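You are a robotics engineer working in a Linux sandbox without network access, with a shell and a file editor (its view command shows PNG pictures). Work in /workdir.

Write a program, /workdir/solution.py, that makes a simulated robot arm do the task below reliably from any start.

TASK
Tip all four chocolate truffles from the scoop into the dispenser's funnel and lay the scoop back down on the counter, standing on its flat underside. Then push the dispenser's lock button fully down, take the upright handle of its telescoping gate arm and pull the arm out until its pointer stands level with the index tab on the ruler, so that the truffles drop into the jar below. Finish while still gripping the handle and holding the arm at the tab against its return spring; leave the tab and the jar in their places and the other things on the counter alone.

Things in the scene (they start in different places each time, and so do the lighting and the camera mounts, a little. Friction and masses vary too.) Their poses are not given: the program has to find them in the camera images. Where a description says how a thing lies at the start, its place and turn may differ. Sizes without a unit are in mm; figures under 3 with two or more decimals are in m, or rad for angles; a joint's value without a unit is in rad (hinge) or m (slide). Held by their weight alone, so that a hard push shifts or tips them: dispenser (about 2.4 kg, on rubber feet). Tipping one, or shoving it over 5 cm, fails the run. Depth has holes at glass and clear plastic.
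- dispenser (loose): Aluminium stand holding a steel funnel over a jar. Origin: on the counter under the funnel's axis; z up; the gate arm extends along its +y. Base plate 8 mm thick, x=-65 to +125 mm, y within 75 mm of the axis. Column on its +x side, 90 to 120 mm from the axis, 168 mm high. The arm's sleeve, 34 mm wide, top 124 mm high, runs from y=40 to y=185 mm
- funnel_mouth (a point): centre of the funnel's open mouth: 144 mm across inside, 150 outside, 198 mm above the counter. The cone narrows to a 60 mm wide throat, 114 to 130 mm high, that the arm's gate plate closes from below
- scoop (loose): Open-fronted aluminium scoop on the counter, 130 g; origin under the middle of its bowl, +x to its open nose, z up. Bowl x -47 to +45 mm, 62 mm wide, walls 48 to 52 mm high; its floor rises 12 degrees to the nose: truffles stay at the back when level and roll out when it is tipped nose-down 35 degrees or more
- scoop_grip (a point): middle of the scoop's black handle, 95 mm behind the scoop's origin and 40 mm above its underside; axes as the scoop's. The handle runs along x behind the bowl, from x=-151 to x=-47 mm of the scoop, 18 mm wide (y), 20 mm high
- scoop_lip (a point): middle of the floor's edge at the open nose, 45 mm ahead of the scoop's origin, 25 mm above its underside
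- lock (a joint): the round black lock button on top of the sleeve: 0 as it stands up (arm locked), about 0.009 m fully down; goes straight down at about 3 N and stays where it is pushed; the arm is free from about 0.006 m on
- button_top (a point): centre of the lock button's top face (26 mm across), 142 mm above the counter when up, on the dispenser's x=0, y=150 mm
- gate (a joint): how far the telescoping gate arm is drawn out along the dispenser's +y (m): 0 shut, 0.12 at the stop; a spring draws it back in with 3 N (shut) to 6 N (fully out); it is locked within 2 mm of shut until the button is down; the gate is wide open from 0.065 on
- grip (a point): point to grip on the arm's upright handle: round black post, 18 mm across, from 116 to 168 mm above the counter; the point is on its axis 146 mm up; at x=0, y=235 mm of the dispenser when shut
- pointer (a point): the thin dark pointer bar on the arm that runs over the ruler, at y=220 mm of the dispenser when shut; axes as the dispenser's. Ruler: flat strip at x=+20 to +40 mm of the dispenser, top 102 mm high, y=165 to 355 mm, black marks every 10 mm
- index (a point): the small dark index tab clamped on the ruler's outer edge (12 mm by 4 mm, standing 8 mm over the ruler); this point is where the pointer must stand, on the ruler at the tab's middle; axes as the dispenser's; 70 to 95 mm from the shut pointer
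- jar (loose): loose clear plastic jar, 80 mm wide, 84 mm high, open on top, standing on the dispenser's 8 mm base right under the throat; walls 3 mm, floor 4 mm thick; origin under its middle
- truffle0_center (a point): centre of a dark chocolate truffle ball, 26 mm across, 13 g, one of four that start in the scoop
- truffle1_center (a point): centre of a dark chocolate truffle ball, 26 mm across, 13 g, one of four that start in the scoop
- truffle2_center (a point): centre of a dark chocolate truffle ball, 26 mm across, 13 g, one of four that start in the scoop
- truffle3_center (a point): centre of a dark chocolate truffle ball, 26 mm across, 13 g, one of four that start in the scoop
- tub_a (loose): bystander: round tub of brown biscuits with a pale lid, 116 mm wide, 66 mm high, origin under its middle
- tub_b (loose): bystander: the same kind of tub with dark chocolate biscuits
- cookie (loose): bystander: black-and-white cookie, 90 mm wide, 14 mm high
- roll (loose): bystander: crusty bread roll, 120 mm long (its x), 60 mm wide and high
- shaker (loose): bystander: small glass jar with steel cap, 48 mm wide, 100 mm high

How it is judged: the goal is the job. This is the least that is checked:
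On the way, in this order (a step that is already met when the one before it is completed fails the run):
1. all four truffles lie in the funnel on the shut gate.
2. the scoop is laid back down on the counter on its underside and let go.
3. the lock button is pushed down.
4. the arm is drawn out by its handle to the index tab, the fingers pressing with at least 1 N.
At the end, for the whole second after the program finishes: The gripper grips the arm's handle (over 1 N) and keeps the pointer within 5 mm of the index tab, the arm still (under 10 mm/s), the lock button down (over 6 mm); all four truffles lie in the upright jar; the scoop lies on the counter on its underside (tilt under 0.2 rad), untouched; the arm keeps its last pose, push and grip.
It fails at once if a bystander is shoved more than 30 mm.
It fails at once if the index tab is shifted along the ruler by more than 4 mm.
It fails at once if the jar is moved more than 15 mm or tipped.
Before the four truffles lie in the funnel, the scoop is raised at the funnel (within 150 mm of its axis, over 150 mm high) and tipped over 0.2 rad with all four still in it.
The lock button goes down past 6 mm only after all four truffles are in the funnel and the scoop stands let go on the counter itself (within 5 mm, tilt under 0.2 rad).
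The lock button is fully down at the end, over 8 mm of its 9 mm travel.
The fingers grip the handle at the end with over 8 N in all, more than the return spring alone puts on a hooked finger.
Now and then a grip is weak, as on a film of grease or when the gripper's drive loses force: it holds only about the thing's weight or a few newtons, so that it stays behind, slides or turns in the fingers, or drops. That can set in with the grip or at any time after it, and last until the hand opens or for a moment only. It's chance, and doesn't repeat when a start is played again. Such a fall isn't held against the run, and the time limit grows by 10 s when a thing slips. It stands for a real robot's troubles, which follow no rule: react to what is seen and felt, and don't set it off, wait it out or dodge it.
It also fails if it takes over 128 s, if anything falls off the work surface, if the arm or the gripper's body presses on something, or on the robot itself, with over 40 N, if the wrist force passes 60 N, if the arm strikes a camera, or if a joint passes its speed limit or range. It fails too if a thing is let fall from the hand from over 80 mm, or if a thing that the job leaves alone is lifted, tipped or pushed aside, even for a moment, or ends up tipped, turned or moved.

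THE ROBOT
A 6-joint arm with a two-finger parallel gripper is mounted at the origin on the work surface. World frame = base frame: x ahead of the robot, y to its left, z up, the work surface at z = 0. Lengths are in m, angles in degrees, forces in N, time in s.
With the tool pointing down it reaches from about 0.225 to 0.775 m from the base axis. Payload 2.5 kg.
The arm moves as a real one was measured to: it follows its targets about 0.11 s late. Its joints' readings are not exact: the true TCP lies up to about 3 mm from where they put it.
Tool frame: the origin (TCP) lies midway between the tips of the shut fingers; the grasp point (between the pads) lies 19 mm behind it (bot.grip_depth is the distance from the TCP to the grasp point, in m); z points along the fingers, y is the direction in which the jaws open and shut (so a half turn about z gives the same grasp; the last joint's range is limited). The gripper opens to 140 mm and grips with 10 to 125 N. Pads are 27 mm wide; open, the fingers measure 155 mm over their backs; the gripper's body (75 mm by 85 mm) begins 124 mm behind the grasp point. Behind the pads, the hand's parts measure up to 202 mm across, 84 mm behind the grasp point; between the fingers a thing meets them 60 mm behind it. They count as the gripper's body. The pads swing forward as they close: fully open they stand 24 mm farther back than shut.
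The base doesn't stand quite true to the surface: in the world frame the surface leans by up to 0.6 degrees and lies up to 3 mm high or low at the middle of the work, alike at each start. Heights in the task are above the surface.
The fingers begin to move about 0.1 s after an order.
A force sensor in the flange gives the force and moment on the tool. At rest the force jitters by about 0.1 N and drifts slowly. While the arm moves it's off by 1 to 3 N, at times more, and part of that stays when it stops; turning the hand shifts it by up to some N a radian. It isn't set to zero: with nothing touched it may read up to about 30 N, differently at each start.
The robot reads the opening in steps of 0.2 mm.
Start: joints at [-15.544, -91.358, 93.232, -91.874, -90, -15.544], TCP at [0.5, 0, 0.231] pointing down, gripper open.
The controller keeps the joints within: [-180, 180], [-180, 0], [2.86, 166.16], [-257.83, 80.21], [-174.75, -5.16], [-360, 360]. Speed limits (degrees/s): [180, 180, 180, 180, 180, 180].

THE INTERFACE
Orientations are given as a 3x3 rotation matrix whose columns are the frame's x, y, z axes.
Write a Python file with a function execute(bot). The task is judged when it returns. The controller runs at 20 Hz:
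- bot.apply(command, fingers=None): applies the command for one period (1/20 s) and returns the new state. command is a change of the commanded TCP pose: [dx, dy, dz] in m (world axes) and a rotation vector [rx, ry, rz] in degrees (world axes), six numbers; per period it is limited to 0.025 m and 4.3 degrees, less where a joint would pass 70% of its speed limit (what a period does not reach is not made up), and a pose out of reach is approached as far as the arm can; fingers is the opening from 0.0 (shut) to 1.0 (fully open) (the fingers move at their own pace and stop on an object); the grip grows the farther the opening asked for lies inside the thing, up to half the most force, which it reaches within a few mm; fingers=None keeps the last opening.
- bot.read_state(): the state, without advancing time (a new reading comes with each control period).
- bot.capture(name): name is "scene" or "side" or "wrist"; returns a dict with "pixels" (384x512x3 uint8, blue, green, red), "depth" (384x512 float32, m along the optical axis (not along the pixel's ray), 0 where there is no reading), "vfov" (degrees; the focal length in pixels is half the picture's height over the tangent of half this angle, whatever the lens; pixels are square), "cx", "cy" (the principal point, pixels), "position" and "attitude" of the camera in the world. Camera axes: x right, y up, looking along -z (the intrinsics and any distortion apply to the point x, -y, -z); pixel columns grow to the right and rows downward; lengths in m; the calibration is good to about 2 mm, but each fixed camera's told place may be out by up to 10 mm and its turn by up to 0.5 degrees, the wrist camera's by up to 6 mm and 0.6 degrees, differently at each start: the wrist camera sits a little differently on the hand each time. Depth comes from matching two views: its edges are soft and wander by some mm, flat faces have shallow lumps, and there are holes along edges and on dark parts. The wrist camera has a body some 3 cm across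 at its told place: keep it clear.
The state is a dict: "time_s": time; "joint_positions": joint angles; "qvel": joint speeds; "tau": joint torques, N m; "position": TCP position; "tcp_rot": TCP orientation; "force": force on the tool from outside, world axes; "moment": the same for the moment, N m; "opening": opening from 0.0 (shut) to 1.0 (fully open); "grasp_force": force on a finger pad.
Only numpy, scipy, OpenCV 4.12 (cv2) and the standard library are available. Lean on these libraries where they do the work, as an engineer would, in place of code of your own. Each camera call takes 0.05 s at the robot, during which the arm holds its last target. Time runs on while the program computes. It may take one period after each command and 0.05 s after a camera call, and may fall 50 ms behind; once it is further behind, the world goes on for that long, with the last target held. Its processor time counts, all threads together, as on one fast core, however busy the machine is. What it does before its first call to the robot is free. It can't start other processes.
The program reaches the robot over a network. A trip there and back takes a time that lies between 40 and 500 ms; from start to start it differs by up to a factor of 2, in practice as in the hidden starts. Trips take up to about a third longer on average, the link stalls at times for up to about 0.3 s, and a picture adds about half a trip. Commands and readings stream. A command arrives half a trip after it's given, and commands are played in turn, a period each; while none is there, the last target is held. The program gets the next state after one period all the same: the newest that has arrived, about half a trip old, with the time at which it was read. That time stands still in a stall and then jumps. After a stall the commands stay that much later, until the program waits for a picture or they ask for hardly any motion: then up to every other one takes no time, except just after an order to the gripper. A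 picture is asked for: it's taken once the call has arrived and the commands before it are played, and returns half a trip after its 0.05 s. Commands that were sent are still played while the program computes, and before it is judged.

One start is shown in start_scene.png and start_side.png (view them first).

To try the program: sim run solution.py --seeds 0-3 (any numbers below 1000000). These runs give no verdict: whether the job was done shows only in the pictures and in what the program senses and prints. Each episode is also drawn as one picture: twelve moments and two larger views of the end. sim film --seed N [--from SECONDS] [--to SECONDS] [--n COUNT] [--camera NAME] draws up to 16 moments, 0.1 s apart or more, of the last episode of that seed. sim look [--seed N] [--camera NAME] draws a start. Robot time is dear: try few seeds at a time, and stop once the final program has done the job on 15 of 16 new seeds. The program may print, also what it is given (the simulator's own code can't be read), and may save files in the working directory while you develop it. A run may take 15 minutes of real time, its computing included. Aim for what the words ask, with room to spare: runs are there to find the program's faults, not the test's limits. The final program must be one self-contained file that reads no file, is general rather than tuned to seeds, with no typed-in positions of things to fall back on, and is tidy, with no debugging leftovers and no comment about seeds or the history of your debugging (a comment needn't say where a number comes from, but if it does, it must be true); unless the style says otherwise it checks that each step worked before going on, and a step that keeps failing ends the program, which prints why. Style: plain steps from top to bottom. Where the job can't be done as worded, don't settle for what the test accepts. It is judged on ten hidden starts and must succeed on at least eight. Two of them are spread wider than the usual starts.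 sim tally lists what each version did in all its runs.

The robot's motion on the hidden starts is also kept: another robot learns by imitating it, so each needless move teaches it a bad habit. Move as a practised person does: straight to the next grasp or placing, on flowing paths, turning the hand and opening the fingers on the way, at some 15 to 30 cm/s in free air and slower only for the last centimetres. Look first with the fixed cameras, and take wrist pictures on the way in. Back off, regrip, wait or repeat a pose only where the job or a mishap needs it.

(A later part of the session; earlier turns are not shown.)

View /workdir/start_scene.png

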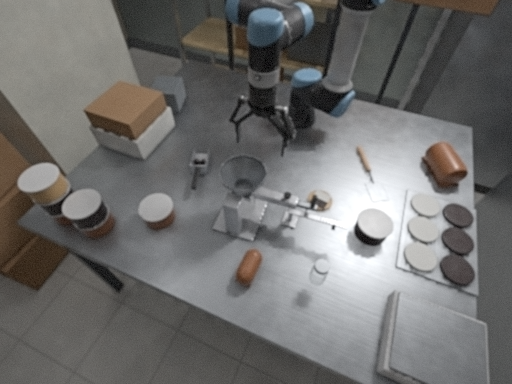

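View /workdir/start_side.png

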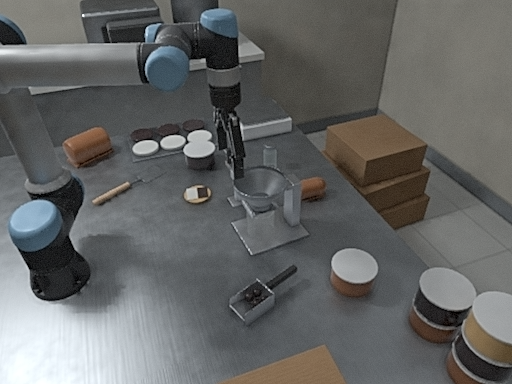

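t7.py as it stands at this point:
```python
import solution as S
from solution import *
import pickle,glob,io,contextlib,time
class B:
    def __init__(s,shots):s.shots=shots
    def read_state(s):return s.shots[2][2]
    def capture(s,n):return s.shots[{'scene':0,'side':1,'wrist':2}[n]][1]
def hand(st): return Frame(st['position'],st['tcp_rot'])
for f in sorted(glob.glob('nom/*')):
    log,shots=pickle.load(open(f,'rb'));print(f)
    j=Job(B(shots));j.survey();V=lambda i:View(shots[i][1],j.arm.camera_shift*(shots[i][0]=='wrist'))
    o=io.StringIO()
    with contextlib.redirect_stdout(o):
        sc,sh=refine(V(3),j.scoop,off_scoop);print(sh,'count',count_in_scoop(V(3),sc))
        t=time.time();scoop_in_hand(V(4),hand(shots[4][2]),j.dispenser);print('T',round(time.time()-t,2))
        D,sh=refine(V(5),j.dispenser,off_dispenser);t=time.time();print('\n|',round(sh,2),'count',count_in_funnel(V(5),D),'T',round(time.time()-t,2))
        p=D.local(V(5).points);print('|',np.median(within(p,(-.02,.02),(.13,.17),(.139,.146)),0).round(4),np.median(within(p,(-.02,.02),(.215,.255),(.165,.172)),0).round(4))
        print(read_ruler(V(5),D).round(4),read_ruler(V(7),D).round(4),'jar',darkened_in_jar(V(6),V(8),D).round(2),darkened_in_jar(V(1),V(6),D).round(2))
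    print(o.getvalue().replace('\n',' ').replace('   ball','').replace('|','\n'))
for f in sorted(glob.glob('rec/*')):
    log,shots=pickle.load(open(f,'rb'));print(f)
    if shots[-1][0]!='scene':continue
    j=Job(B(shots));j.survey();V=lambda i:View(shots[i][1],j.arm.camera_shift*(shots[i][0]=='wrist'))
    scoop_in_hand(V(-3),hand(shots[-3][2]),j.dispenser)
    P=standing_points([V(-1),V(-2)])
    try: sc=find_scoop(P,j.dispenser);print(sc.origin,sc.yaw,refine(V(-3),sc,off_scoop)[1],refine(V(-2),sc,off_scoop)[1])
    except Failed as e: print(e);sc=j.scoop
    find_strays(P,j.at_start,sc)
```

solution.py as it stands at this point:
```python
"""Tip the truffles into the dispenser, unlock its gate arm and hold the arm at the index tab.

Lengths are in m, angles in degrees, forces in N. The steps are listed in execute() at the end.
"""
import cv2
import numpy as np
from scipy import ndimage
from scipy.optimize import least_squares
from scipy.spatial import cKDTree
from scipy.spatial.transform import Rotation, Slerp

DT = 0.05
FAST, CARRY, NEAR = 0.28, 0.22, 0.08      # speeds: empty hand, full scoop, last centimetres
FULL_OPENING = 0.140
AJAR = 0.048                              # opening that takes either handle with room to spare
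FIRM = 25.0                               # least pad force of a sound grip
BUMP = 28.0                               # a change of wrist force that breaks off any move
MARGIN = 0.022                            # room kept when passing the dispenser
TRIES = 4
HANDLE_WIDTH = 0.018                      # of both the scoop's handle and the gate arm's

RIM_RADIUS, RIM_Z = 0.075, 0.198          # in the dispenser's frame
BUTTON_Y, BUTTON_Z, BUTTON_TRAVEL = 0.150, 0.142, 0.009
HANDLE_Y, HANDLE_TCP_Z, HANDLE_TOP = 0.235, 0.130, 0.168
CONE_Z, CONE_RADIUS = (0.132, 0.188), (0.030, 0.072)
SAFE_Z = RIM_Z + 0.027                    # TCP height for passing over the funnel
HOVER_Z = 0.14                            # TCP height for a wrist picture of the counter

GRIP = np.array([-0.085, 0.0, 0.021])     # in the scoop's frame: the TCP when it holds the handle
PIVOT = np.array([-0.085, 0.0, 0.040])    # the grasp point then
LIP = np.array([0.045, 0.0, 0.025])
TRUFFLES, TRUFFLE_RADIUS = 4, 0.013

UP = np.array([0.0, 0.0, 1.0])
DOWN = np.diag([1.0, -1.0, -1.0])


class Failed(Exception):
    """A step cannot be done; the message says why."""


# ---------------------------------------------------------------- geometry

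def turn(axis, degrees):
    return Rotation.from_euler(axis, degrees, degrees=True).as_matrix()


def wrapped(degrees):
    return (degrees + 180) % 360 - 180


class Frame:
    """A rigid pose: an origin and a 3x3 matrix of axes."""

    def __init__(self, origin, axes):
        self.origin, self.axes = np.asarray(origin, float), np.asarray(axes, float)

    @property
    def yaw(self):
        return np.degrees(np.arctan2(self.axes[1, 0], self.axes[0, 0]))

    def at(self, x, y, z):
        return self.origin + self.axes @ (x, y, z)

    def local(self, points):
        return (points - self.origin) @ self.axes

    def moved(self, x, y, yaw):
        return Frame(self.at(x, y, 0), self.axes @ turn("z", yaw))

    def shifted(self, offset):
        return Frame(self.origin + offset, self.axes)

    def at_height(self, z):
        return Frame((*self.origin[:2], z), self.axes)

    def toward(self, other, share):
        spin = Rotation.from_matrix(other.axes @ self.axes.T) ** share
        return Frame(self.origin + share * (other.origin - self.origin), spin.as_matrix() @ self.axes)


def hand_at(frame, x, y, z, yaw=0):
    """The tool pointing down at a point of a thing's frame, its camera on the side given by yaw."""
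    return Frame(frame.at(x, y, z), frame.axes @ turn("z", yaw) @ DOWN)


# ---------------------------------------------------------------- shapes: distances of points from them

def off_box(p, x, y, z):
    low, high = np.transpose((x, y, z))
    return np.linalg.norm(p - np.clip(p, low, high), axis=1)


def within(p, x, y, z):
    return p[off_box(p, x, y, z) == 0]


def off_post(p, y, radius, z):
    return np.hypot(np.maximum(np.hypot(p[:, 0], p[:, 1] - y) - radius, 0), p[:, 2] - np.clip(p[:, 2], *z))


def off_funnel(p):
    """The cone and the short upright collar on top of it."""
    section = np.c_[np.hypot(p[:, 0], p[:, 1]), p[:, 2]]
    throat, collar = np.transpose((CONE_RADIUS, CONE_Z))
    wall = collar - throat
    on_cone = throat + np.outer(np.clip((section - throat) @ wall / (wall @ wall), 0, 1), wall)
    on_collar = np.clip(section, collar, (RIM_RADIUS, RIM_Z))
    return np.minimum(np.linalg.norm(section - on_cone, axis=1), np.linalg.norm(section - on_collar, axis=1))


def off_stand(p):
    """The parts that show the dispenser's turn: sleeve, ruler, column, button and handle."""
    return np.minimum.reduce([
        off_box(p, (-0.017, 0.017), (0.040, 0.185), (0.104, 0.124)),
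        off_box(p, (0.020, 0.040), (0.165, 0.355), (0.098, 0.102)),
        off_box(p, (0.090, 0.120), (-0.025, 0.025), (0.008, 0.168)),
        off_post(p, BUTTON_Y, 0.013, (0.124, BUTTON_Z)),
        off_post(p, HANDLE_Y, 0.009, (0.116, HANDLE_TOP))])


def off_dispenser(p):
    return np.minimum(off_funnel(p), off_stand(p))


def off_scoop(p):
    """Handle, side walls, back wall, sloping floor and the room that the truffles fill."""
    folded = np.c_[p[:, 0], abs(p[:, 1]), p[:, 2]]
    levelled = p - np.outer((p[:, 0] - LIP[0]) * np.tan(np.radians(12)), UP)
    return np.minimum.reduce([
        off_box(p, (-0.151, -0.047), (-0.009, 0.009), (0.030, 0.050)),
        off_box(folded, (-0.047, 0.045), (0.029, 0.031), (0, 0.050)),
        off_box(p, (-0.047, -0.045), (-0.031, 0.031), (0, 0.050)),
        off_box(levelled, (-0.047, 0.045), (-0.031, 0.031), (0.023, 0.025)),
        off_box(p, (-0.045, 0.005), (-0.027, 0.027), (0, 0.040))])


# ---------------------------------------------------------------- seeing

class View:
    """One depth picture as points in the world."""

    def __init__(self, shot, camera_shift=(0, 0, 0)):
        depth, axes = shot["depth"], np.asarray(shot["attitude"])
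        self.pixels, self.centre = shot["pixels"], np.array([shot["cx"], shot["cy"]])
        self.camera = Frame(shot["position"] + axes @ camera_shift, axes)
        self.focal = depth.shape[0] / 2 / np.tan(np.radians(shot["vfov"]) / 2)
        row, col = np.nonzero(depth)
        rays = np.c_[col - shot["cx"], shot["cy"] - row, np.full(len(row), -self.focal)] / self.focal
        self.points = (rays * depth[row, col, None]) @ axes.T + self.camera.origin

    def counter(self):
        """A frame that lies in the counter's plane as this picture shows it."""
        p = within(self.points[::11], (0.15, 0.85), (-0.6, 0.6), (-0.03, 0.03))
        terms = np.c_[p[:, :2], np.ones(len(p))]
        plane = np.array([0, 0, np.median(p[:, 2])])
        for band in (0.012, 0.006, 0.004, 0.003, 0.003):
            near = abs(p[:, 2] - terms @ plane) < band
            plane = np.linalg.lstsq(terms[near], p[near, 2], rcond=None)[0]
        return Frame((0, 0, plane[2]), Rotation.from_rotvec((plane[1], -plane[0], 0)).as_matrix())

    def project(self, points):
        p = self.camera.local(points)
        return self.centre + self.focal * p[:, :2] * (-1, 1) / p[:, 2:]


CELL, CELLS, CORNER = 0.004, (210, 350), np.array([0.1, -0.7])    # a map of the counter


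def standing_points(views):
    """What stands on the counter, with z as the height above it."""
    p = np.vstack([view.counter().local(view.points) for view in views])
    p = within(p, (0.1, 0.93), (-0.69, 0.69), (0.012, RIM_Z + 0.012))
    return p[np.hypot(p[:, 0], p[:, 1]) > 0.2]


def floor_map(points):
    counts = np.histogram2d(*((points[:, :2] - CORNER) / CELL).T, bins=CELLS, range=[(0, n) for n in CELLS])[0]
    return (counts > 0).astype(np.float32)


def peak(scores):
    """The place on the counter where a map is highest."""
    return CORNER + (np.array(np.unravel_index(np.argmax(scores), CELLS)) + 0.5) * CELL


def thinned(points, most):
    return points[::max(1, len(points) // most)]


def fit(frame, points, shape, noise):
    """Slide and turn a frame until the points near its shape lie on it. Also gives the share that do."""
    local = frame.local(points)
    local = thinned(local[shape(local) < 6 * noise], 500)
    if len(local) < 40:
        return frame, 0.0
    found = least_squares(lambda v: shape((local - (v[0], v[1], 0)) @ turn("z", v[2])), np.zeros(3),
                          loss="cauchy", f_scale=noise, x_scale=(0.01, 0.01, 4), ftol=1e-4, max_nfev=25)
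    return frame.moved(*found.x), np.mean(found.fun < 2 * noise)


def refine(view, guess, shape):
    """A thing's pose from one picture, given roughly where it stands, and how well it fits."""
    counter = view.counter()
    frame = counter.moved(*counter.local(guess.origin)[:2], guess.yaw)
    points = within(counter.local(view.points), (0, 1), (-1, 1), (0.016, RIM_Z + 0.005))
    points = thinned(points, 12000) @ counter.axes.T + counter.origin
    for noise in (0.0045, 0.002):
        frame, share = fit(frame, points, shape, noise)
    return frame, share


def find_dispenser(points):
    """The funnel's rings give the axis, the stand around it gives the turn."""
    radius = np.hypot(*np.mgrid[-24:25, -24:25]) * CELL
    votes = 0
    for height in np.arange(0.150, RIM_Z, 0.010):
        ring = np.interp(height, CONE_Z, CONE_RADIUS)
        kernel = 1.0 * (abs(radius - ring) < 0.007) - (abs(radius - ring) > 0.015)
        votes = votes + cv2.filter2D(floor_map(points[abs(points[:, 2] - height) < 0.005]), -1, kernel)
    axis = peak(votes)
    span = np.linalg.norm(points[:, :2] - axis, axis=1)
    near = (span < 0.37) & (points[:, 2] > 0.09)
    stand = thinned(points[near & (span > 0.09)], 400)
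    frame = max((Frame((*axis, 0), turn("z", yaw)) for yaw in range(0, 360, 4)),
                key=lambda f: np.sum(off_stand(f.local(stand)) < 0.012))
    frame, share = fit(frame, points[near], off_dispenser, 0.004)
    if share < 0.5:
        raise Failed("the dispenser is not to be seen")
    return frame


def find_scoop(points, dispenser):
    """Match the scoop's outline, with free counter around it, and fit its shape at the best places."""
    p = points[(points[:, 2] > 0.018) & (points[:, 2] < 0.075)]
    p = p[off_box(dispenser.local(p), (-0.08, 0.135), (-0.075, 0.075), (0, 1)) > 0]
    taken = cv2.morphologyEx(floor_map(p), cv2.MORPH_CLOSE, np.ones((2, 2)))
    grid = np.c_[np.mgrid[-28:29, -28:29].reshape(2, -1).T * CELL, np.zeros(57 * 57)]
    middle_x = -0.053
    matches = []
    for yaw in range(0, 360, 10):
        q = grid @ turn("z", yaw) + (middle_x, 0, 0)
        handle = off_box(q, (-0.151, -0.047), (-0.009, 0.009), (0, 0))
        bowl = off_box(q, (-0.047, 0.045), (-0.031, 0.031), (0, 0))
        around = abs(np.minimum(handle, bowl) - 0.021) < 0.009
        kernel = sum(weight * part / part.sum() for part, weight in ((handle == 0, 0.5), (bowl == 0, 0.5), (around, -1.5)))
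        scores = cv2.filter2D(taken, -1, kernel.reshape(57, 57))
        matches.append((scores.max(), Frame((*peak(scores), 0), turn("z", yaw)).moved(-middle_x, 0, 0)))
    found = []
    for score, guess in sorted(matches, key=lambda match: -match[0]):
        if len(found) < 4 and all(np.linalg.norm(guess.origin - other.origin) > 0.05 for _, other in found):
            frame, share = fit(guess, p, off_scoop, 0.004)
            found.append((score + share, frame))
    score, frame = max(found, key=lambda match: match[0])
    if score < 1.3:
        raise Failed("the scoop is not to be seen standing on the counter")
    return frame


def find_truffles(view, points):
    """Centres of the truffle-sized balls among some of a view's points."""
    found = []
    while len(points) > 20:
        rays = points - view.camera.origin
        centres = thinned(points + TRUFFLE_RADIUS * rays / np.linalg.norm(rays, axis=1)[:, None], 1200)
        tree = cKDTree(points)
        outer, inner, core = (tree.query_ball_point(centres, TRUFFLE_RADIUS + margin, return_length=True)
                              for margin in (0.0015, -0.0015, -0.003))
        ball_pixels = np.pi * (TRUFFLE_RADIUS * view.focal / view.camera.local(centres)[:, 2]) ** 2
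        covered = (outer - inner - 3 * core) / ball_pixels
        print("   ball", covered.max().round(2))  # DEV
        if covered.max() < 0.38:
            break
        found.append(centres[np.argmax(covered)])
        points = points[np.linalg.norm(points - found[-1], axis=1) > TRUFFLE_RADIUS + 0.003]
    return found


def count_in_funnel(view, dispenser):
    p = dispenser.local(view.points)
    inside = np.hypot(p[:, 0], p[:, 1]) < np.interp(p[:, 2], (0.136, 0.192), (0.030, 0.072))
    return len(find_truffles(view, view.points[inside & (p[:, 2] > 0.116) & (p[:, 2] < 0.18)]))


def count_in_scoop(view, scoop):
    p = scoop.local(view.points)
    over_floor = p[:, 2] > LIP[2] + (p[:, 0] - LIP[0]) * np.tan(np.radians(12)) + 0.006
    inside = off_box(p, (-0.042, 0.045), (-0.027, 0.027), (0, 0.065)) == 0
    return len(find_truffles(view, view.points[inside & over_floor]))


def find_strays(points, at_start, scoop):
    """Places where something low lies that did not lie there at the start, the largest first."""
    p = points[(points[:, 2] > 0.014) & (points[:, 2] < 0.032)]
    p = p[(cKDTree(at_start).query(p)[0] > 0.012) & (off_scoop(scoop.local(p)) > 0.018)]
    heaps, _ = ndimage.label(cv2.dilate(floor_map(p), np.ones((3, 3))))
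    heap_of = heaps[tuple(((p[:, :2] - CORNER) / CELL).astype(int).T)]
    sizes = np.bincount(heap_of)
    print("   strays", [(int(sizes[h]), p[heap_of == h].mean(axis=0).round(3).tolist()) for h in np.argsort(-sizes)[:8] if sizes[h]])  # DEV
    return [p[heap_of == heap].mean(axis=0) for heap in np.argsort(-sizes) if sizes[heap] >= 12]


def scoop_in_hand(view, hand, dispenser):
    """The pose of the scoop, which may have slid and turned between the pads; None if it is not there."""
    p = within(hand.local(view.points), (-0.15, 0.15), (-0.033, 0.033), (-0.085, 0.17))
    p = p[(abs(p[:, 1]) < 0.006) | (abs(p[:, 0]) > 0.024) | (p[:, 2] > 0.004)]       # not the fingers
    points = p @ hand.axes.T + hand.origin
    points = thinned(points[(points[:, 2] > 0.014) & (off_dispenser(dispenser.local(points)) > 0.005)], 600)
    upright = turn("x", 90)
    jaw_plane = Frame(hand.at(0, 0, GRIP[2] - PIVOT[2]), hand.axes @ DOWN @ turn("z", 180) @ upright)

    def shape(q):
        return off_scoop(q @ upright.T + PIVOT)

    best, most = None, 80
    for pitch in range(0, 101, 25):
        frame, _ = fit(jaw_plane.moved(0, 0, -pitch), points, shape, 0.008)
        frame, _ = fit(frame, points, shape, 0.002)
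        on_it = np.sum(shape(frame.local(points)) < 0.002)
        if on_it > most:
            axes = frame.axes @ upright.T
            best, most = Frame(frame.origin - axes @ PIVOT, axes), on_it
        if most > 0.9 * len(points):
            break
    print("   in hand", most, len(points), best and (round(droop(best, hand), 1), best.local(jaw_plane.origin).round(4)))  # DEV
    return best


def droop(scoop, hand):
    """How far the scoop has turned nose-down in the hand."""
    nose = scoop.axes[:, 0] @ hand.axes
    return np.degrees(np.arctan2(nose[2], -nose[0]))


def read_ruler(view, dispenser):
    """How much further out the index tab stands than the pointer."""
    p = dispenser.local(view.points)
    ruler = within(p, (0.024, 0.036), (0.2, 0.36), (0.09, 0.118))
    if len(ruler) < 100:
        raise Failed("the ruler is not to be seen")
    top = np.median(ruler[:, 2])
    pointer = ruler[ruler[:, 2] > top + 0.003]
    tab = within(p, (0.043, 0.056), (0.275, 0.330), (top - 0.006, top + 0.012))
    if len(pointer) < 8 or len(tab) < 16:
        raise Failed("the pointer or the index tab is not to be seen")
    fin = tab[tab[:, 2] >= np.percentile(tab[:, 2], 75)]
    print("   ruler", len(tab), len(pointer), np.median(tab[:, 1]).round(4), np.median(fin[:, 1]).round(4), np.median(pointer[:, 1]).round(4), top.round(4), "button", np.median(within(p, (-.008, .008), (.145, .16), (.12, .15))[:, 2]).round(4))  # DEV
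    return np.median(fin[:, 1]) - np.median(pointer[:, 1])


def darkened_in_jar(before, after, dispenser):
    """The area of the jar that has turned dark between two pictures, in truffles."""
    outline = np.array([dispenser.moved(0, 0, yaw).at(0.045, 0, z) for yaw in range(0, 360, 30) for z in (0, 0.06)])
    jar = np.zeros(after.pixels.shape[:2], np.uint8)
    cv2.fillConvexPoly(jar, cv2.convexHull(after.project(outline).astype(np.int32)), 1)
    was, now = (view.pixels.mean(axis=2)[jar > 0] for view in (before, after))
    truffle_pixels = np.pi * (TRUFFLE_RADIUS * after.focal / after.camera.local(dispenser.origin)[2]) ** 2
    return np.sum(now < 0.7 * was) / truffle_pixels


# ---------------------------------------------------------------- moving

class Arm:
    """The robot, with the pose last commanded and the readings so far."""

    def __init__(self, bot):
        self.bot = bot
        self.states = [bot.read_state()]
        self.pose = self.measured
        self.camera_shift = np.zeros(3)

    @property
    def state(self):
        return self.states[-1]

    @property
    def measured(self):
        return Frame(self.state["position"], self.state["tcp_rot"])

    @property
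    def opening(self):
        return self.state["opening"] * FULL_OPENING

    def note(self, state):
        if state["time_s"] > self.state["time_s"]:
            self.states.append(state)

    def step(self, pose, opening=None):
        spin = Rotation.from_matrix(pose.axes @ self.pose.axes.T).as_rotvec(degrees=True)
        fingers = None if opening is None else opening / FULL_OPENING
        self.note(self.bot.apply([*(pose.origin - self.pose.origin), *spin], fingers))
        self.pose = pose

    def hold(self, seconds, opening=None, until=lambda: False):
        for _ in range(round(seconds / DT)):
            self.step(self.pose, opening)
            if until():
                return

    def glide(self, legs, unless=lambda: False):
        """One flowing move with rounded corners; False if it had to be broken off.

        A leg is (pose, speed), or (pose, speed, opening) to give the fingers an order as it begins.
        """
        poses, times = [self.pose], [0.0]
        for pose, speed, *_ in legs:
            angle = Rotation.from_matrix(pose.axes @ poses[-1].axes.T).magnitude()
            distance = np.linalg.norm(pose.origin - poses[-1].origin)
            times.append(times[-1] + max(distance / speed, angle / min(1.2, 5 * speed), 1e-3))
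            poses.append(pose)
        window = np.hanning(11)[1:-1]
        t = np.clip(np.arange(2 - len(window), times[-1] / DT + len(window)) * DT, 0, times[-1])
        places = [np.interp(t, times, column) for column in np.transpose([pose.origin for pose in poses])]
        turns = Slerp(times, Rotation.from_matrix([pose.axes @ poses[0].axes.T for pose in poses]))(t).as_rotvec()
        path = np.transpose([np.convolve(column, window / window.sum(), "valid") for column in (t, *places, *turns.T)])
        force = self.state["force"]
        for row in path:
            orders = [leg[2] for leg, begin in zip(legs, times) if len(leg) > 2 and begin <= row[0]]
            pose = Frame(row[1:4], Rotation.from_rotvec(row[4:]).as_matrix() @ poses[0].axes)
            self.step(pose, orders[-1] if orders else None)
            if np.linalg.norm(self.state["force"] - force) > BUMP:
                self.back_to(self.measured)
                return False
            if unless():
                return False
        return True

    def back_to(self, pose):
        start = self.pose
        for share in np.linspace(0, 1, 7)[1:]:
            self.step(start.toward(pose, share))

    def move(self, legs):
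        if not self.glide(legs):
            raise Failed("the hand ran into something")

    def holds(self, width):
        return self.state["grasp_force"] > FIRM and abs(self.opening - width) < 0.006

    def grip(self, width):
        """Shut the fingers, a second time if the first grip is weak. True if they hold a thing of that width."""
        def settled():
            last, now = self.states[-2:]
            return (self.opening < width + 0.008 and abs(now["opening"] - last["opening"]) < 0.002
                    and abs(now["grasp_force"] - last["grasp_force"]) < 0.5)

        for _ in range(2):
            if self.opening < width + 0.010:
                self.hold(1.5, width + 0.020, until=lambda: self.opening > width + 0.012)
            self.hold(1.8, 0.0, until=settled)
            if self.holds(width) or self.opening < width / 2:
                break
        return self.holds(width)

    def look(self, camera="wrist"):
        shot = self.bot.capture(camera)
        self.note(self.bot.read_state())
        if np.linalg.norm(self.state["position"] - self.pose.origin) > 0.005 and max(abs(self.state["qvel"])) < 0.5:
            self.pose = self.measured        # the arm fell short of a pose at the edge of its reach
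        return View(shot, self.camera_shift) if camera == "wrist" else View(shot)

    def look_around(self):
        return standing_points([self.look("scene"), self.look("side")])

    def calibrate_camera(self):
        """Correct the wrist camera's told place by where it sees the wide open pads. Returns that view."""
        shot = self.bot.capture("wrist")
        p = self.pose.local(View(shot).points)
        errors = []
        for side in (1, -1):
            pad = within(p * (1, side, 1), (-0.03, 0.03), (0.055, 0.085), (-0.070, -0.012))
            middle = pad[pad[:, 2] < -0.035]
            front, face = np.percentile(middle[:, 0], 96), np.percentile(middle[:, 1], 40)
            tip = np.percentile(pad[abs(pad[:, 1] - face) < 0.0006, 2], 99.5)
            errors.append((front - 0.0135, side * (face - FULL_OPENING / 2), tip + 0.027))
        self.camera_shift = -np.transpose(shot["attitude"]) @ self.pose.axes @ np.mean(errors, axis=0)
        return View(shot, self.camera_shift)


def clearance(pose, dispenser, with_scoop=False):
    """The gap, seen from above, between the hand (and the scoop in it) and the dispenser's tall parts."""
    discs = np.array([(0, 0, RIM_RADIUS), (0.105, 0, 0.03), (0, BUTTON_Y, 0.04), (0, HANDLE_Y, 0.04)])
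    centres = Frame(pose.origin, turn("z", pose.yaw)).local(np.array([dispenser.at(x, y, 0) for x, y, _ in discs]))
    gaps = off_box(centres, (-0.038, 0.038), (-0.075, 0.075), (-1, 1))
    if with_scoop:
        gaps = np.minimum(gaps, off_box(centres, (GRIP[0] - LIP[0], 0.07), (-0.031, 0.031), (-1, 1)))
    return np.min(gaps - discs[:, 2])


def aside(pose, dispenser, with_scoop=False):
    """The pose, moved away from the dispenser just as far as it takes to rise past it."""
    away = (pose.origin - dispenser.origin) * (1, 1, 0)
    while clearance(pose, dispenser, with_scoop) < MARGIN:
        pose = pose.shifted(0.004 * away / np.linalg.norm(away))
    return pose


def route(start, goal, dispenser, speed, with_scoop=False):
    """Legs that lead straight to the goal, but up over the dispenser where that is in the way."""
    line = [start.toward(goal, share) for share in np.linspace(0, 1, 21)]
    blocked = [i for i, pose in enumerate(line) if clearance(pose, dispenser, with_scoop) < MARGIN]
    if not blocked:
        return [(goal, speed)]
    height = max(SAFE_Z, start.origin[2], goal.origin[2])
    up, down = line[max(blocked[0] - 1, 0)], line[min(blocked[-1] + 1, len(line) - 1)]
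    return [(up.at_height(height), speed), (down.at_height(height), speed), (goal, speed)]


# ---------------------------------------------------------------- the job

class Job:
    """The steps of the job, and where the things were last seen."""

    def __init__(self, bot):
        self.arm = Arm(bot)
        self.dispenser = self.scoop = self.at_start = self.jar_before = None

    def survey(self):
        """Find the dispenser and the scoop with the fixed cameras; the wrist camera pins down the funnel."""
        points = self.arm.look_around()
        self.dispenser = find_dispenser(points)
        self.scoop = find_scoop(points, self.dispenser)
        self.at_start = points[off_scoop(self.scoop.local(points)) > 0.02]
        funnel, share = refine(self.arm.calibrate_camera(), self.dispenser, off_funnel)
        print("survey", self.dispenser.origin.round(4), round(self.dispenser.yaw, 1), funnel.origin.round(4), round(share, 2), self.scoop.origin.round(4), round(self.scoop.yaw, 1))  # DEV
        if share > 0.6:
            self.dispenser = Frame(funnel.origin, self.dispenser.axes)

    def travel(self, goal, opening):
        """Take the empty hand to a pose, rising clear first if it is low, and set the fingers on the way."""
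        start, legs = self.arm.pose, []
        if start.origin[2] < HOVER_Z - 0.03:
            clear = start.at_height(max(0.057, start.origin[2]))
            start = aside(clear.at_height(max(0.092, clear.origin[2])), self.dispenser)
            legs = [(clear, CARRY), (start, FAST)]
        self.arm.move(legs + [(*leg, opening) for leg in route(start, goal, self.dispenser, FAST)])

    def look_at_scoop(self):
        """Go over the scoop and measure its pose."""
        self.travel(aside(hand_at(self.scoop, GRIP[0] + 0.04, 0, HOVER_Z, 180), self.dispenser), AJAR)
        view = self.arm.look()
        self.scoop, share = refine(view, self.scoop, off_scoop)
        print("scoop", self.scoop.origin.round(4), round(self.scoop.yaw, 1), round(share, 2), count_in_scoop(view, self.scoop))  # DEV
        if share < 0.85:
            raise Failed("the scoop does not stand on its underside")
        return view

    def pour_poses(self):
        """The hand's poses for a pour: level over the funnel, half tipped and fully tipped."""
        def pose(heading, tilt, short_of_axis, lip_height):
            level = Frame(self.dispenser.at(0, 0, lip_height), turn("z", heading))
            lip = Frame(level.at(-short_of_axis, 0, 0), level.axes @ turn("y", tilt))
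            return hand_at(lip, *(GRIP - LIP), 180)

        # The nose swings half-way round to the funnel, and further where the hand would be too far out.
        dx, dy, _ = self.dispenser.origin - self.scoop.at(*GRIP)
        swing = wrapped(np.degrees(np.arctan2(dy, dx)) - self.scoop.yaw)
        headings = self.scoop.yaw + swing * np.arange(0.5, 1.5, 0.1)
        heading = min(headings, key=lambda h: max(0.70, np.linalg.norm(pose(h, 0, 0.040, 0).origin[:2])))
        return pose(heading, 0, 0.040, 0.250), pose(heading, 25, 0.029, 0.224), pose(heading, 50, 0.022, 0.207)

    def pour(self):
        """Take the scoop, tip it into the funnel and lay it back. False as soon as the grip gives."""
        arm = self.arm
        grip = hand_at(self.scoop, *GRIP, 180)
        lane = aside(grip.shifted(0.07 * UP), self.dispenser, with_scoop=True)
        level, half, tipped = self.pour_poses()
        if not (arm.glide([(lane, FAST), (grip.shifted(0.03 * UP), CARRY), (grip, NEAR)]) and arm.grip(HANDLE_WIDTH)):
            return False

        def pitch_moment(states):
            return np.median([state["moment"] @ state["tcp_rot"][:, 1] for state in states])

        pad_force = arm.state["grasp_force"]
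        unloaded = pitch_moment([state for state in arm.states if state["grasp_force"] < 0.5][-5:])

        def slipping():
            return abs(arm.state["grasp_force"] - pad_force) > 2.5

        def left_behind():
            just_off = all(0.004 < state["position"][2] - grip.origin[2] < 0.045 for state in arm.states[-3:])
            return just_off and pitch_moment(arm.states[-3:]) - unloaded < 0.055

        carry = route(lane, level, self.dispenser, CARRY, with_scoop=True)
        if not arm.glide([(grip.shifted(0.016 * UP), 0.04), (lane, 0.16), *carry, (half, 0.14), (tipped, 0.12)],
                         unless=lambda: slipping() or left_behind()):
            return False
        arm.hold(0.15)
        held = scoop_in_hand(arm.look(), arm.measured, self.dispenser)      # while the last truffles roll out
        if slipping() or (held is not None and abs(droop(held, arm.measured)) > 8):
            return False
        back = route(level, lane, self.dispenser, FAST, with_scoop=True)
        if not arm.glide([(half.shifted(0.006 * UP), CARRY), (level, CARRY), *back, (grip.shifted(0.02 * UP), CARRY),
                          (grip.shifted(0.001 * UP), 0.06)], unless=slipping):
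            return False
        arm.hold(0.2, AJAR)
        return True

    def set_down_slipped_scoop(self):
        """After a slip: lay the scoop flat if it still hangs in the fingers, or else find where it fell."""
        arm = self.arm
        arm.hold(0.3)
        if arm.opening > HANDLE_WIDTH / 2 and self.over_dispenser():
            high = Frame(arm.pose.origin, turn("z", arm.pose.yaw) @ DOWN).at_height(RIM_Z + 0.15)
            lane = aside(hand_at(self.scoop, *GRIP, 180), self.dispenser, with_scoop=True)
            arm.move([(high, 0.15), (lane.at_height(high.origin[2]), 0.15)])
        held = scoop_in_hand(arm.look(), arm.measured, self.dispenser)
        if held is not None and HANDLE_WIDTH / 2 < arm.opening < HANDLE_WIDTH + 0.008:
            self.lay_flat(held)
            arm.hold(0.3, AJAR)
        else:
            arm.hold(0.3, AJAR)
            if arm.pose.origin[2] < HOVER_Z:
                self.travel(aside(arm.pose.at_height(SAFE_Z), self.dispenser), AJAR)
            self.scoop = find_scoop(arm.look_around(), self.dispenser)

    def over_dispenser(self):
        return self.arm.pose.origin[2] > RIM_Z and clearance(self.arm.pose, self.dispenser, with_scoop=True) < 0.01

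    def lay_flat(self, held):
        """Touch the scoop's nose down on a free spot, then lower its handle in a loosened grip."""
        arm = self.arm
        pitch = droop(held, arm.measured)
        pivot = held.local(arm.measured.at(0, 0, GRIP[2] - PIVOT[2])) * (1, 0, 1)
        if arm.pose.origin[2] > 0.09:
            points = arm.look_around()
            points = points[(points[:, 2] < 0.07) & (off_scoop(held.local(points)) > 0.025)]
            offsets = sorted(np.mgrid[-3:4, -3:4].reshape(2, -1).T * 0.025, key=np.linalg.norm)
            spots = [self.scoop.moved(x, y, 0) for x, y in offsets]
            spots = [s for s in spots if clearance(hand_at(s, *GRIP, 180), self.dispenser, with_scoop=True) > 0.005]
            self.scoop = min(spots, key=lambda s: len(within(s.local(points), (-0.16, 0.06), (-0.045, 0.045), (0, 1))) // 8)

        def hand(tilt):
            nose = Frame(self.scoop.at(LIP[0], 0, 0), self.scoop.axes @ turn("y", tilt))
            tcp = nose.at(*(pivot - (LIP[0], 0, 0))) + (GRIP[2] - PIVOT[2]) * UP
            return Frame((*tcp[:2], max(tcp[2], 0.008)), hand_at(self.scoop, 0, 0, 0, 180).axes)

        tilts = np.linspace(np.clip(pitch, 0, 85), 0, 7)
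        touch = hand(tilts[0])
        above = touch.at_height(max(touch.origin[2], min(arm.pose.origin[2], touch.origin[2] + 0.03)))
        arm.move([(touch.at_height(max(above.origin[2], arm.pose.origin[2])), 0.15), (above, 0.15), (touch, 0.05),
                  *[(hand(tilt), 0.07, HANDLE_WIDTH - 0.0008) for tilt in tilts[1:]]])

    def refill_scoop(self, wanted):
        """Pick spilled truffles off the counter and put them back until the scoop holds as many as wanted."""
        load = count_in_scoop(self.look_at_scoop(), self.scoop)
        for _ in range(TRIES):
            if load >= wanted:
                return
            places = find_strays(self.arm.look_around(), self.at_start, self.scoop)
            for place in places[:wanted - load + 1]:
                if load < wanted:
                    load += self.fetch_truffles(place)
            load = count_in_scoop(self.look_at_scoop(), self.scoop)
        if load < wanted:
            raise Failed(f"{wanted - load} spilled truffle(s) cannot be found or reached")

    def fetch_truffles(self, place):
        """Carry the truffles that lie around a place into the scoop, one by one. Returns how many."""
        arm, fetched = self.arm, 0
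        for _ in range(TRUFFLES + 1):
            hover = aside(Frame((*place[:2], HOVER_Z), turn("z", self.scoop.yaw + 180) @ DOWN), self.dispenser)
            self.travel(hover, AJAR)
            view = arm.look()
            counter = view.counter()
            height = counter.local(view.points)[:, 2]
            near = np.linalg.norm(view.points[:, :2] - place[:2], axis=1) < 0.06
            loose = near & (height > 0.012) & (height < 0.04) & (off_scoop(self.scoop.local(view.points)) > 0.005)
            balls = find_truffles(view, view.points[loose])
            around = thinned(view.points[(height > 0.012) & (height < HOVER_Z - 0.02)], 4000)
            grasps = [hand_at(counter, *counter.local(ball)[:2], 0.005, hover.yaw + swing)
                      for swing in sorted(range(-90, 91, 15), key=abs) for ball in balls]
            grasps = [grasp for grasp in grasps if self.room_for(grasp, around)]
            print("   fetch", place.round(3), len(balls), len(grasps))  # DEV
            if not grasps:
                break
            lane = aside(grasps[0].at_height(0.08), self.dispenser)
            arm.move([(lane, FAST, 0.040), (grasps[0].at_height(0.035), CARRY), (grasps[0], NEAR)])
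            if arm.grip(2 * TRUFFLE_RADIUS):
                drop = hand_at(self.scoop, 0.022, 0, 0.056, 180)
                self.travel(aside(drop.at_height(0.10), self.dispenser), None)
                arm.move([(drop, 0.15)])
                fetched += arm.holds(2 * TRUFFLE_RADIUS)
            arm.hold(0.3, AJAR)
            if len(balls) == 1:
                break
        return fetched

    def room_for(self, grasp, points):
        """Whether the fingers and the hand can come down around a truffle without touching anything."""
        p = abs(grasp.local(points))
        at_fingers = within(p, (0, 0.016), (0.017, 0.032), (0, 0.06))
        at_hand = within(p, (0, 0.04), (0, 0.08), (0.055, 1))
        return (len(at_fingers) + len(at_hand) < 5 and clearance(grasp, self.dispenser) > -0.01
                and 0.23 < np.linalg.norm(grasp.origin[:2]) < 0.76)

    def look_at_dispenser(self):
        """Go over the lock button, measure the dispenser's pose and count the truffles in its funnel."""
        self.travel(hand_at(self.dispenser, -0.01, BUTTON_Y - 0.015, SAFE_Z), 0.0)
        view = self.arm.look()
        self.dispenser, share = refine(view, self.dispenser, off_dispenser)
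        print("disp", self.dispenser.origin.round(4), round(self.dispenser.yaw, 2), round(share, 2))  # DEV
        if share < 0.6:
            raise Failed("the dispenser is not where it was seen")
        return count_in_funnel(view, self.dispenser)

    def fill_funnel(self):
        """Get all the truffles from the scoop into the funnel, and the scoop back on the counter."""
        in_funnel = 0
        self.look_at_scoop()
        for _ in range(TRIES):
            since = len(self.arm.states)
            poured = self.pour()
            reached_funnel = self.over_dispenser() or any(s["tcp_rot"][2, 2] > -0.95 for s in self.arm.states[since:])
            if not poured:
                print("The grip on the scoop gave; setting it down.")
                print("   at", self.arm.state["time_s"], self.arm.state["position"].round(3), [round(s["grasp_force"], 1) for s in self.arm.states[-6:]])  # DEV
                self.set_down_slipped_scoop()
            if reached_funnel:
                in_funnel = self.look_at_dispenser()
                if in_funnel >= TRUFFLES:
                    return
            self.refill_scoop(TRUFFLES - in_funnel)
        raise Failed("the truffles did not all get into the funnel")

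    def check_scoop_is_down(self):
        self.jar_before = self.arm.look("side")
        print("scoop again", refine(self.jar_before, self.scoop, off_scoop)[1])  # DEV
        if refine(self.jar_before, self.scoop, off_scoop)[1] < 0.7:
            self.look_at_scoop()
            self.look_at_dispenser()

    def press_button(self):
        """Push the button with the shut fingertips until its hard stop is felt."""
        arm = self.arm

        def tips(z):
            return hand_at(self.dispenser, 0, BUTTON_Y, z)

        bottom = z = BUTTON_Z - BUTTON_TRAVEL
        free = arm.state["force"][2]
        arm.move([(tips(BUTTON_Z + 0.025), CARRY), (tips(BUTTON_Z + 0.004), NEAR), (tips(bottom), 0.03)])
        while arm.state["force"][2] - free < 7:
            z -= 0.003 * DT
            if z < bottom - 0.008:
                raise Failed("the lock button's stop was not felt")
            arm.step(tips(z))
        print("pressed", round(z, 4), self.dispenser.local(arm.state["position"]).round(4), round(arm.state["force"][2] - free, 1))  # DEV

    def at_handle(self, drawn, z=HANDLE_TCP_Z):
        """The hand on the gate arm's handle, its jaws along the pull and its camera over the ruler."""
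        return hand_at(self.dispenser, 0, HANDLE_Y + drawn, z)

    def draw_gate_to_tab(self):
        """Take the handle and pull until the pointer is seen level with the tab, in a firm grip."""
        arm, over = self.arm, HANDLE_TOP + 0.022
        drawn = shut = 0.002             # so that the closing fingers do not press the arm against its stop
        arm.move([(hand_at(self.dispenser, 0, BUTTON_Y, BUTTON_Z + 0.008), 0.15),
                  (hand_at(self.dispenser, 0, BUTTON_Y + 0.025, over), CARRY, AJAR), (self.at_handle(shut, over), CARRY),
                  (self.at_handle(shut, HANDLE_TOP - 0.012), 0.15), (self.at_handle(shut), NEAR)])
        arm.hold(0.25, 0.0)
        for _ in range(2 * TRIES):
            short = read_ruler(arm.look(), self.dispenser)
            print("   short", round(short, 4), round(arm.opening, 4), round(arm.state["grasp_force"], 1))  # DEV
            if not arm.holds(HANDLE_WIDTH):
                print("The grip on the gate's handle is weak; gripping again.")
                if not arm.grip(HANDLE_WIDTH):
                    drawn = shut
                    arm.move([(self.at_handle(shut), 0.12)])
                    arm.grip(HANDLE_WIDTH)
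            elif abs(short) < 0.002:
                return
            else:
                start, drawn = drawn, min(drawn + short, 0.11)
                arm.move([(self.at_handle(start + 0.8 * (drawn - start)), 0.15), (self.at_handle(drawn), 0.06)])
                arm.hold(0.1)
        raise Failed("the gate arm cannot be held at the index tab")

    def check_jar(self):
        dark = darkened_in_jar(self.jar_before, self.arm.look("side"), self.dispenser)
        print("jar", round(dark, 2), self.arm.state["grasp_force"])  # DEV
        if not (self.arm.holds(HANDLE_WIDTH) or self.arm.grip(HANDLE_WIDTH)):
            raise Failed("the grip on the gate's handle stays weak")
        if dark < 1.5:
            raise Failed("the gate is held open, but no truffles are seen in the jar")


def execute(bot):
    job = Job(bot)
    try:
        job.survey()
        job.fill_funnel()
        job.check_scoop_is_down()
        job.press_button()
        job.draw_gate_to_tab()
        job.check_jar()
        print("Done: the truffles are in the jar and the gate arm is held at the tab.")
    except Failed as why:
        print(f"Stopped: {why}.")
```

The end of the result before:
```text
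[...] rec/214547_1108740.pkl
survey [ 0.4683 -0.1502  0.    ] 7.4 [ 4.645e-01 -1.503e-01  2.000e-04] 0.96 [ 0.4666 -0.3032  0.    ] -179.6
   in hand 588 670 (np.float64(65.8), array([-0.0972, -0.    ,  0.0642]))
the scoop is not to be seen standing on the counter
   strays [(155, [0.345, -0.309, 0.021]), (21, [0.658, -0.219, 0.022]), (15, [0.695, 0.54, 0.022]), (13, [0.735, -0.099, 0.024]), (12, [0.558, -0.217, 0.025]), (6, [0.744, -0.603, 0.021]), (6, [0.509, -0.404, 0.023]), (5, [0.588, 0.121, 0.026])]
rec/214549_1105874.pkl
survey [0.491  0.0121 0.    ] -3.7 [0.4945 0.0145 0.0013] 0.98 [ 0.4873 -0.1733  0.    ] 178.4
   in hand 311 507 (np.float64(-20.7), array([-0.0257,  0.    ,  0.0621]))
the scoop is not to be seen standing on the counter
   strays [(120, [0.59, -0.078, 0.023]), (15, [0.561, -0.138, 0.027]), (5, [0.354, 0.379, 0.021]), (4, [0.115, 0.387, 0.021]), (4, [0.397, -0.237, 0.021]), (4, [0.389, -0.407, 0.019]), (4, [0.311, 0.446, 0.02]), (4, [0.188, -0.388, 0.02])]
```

```bash
cd /workdir; python3 - <<'E'
s=open('solution.py').read()
a=s.index('def find_strays');b=s.index('def scoop_in_hand')
s=s[:a]+'''def find_strays(views, at_start, scoop):
    """Places where a small dark thing lies on counter that was bare at the start, the plainest first."""
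    known, found = cKDTree(at_start), []
    for view in views:
        grey = cv2.cvtColor(view.pixels, cv2.COLOR_BGR2GRAY)
        high = np.zeros(grey.shape, np.uint8)
        high[view.has_depth] = abs(view.points[:, 2]) > 0.05
        dark = (grey < 0.6 * cv2.medianBlur(grey, 31)) & (cv2.dilate(high, np.ones((5, 5))) == 0)
        _, _, stats, middles = cv2.connectedComponentsWithStats(cv2.morphologyEx(dark.astype(np.uint8), cv2.MORPH_OPEN, np.ones((3, 3))))
        for area, ray in zip(stats[1:, cv2.CC_STAT_AREA], view.rays(*middles[1:].T)):
            depth = (TRUFFLE_RADIUS - view.camera.origin[2]) / ray[2]
            place = view.camera.origin + depth * ray
            size = area / (np.pi * (TRUFFLE_RADIUS * view.focal / depth) ** 2)
            if (0.3 < size < 5 and place[0] > 0.1 and 0.2 < np.linalg.norm(place[:2]) < 0.78
                    and known.query(place)[0] > 0.015 and off_scoop(scoop.local(place[None]))[0] > 0.015):
                found.append((size, place))
    places = []
    for _, place in sorted(found, key=lambda blob: -blob[0]):
        if all(np.linalg.norm(place - other) > 0.035 for other in places):
            places.append(place)
    print("   strays", [(round(float(a), 1), p[:2].round(3).tolist()) for a, p in found])  # DEV
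    return places


'''+s[b:]
s=s.replace('''        row, col = np.nonzero(depth)
        rays = np.c_[col - shot["cx"], shot["cy"] - row, np.full(len(row), -self.focal)] / self.focal
        self.points = (rays * depth[row, col, None]) @ axes.T + self.camera.origin
''','''        self.has_depth = depth > 0
        row, col = np.nonzero(self.has_depth)
        self.points = self.camera.origin + self.rays(col, row) * depth[row, col, None]

    def rays(self, col, row):
        """World directions through pixels, scaled to unit depth."""
        rays = np.c_[col - self.centre[0], self.centre[1] - row, np.full(len(row), -self.focal)]
        return rays / self.focal @ self.camera.axes.T
''')
s=s.replace('return standing_points([self.look("scene"), self.look("side")])','return [self.look("scene"), self.look("side")]')
s=s.replace("points = self.arm.look_around()","points = standing_points(self.arm.look_around())").replace("points = arm.look_around()","points = standing_points(arm.look_around())").replace("find_scoop(arm.look_around(),","find_scoop(standing_points(arm.look_around()),")
s=s.replace("covered.max() < 0.38","covered.max() < 0.3").replace("arm.measured)) > 8","arm.measured)) > 12")
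s=s.replace("""        arm.move([(touch.at_height""","""        loose = min(HANDLE_WIDTH - 0.0008, arm.opening + 0.0018)
        arm.move([(touch.at_height""").replace("0.07, HANDLE_WIDTH - 0.0008)","0.07, loose)")
s=s.replace('''    def look_at_scoop(self):
        """Go over the scoop and measure its pose."""
        self.travel(aside(hand_at(self.scoop, GRIP[0] + 0.04,''','''    def look_at_scoop(self, over_x=GRIP[0] + 0.04):
        """Go over the scoop and measure its pose."""
        self.travel(aside(hand_at(self.scoop, over_x,''')
s=s.replace("count_in_scoop(self.look_at_scoop(), self.scoop)","self.look_into_scoop()")
s=s.replace('''    def pour_poses(self):''','''    def look_into_scoop(self):
        """Count the truffles in the scoop, from where the fingers hide none of them."""
        view = self.look_at_scoop(over_x=0.0)
        return count_in_scoop(view, self.scoop)

    def pour_poses(self):''')
open('solution.py','w').write(s)
t=open('t7.py').read()
t=t.replace("find_strays(P,","find_strays([V(-1),V(-2)],").replace("'nom/*'","'xx/*'")
open('t8.py','w').write(t)
E
python3 t8.py 2>&1 | grep "rec\|strays"
```

```text
rec/214484_1108219.pkl
   strays [(0.3, [0.123, 0.565]), (0.6, [0.362, 0.23])]
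rec/214488_1098426.pkl
   strays [(1.5, [0.226, -0.54]), (0.6, [0.285, -0.165]), (0.6, [0.376, -0.164]), (1.9, [0.369, -0.163]), (1.9, [0.277, -0.166])]
rec/214493_1108740.pkl
   strays [(1.1, [0.269, -0.084]), (1.2, [0.264, -0.16]), (0.4, [0.537, -0.29]), (0.4, [0.556, -0.304])]
rec/214507_1105874.pkl
rec/214542_1098426.pkl
rec/214542_1108219.pkl
   strays [(0.7, [0.364, 0.23])]
rec/214547_1108740.pkl
   strays [(1.9, [0.342, -0.313])]
rec/214549_1105874.pkl
   strays []
```

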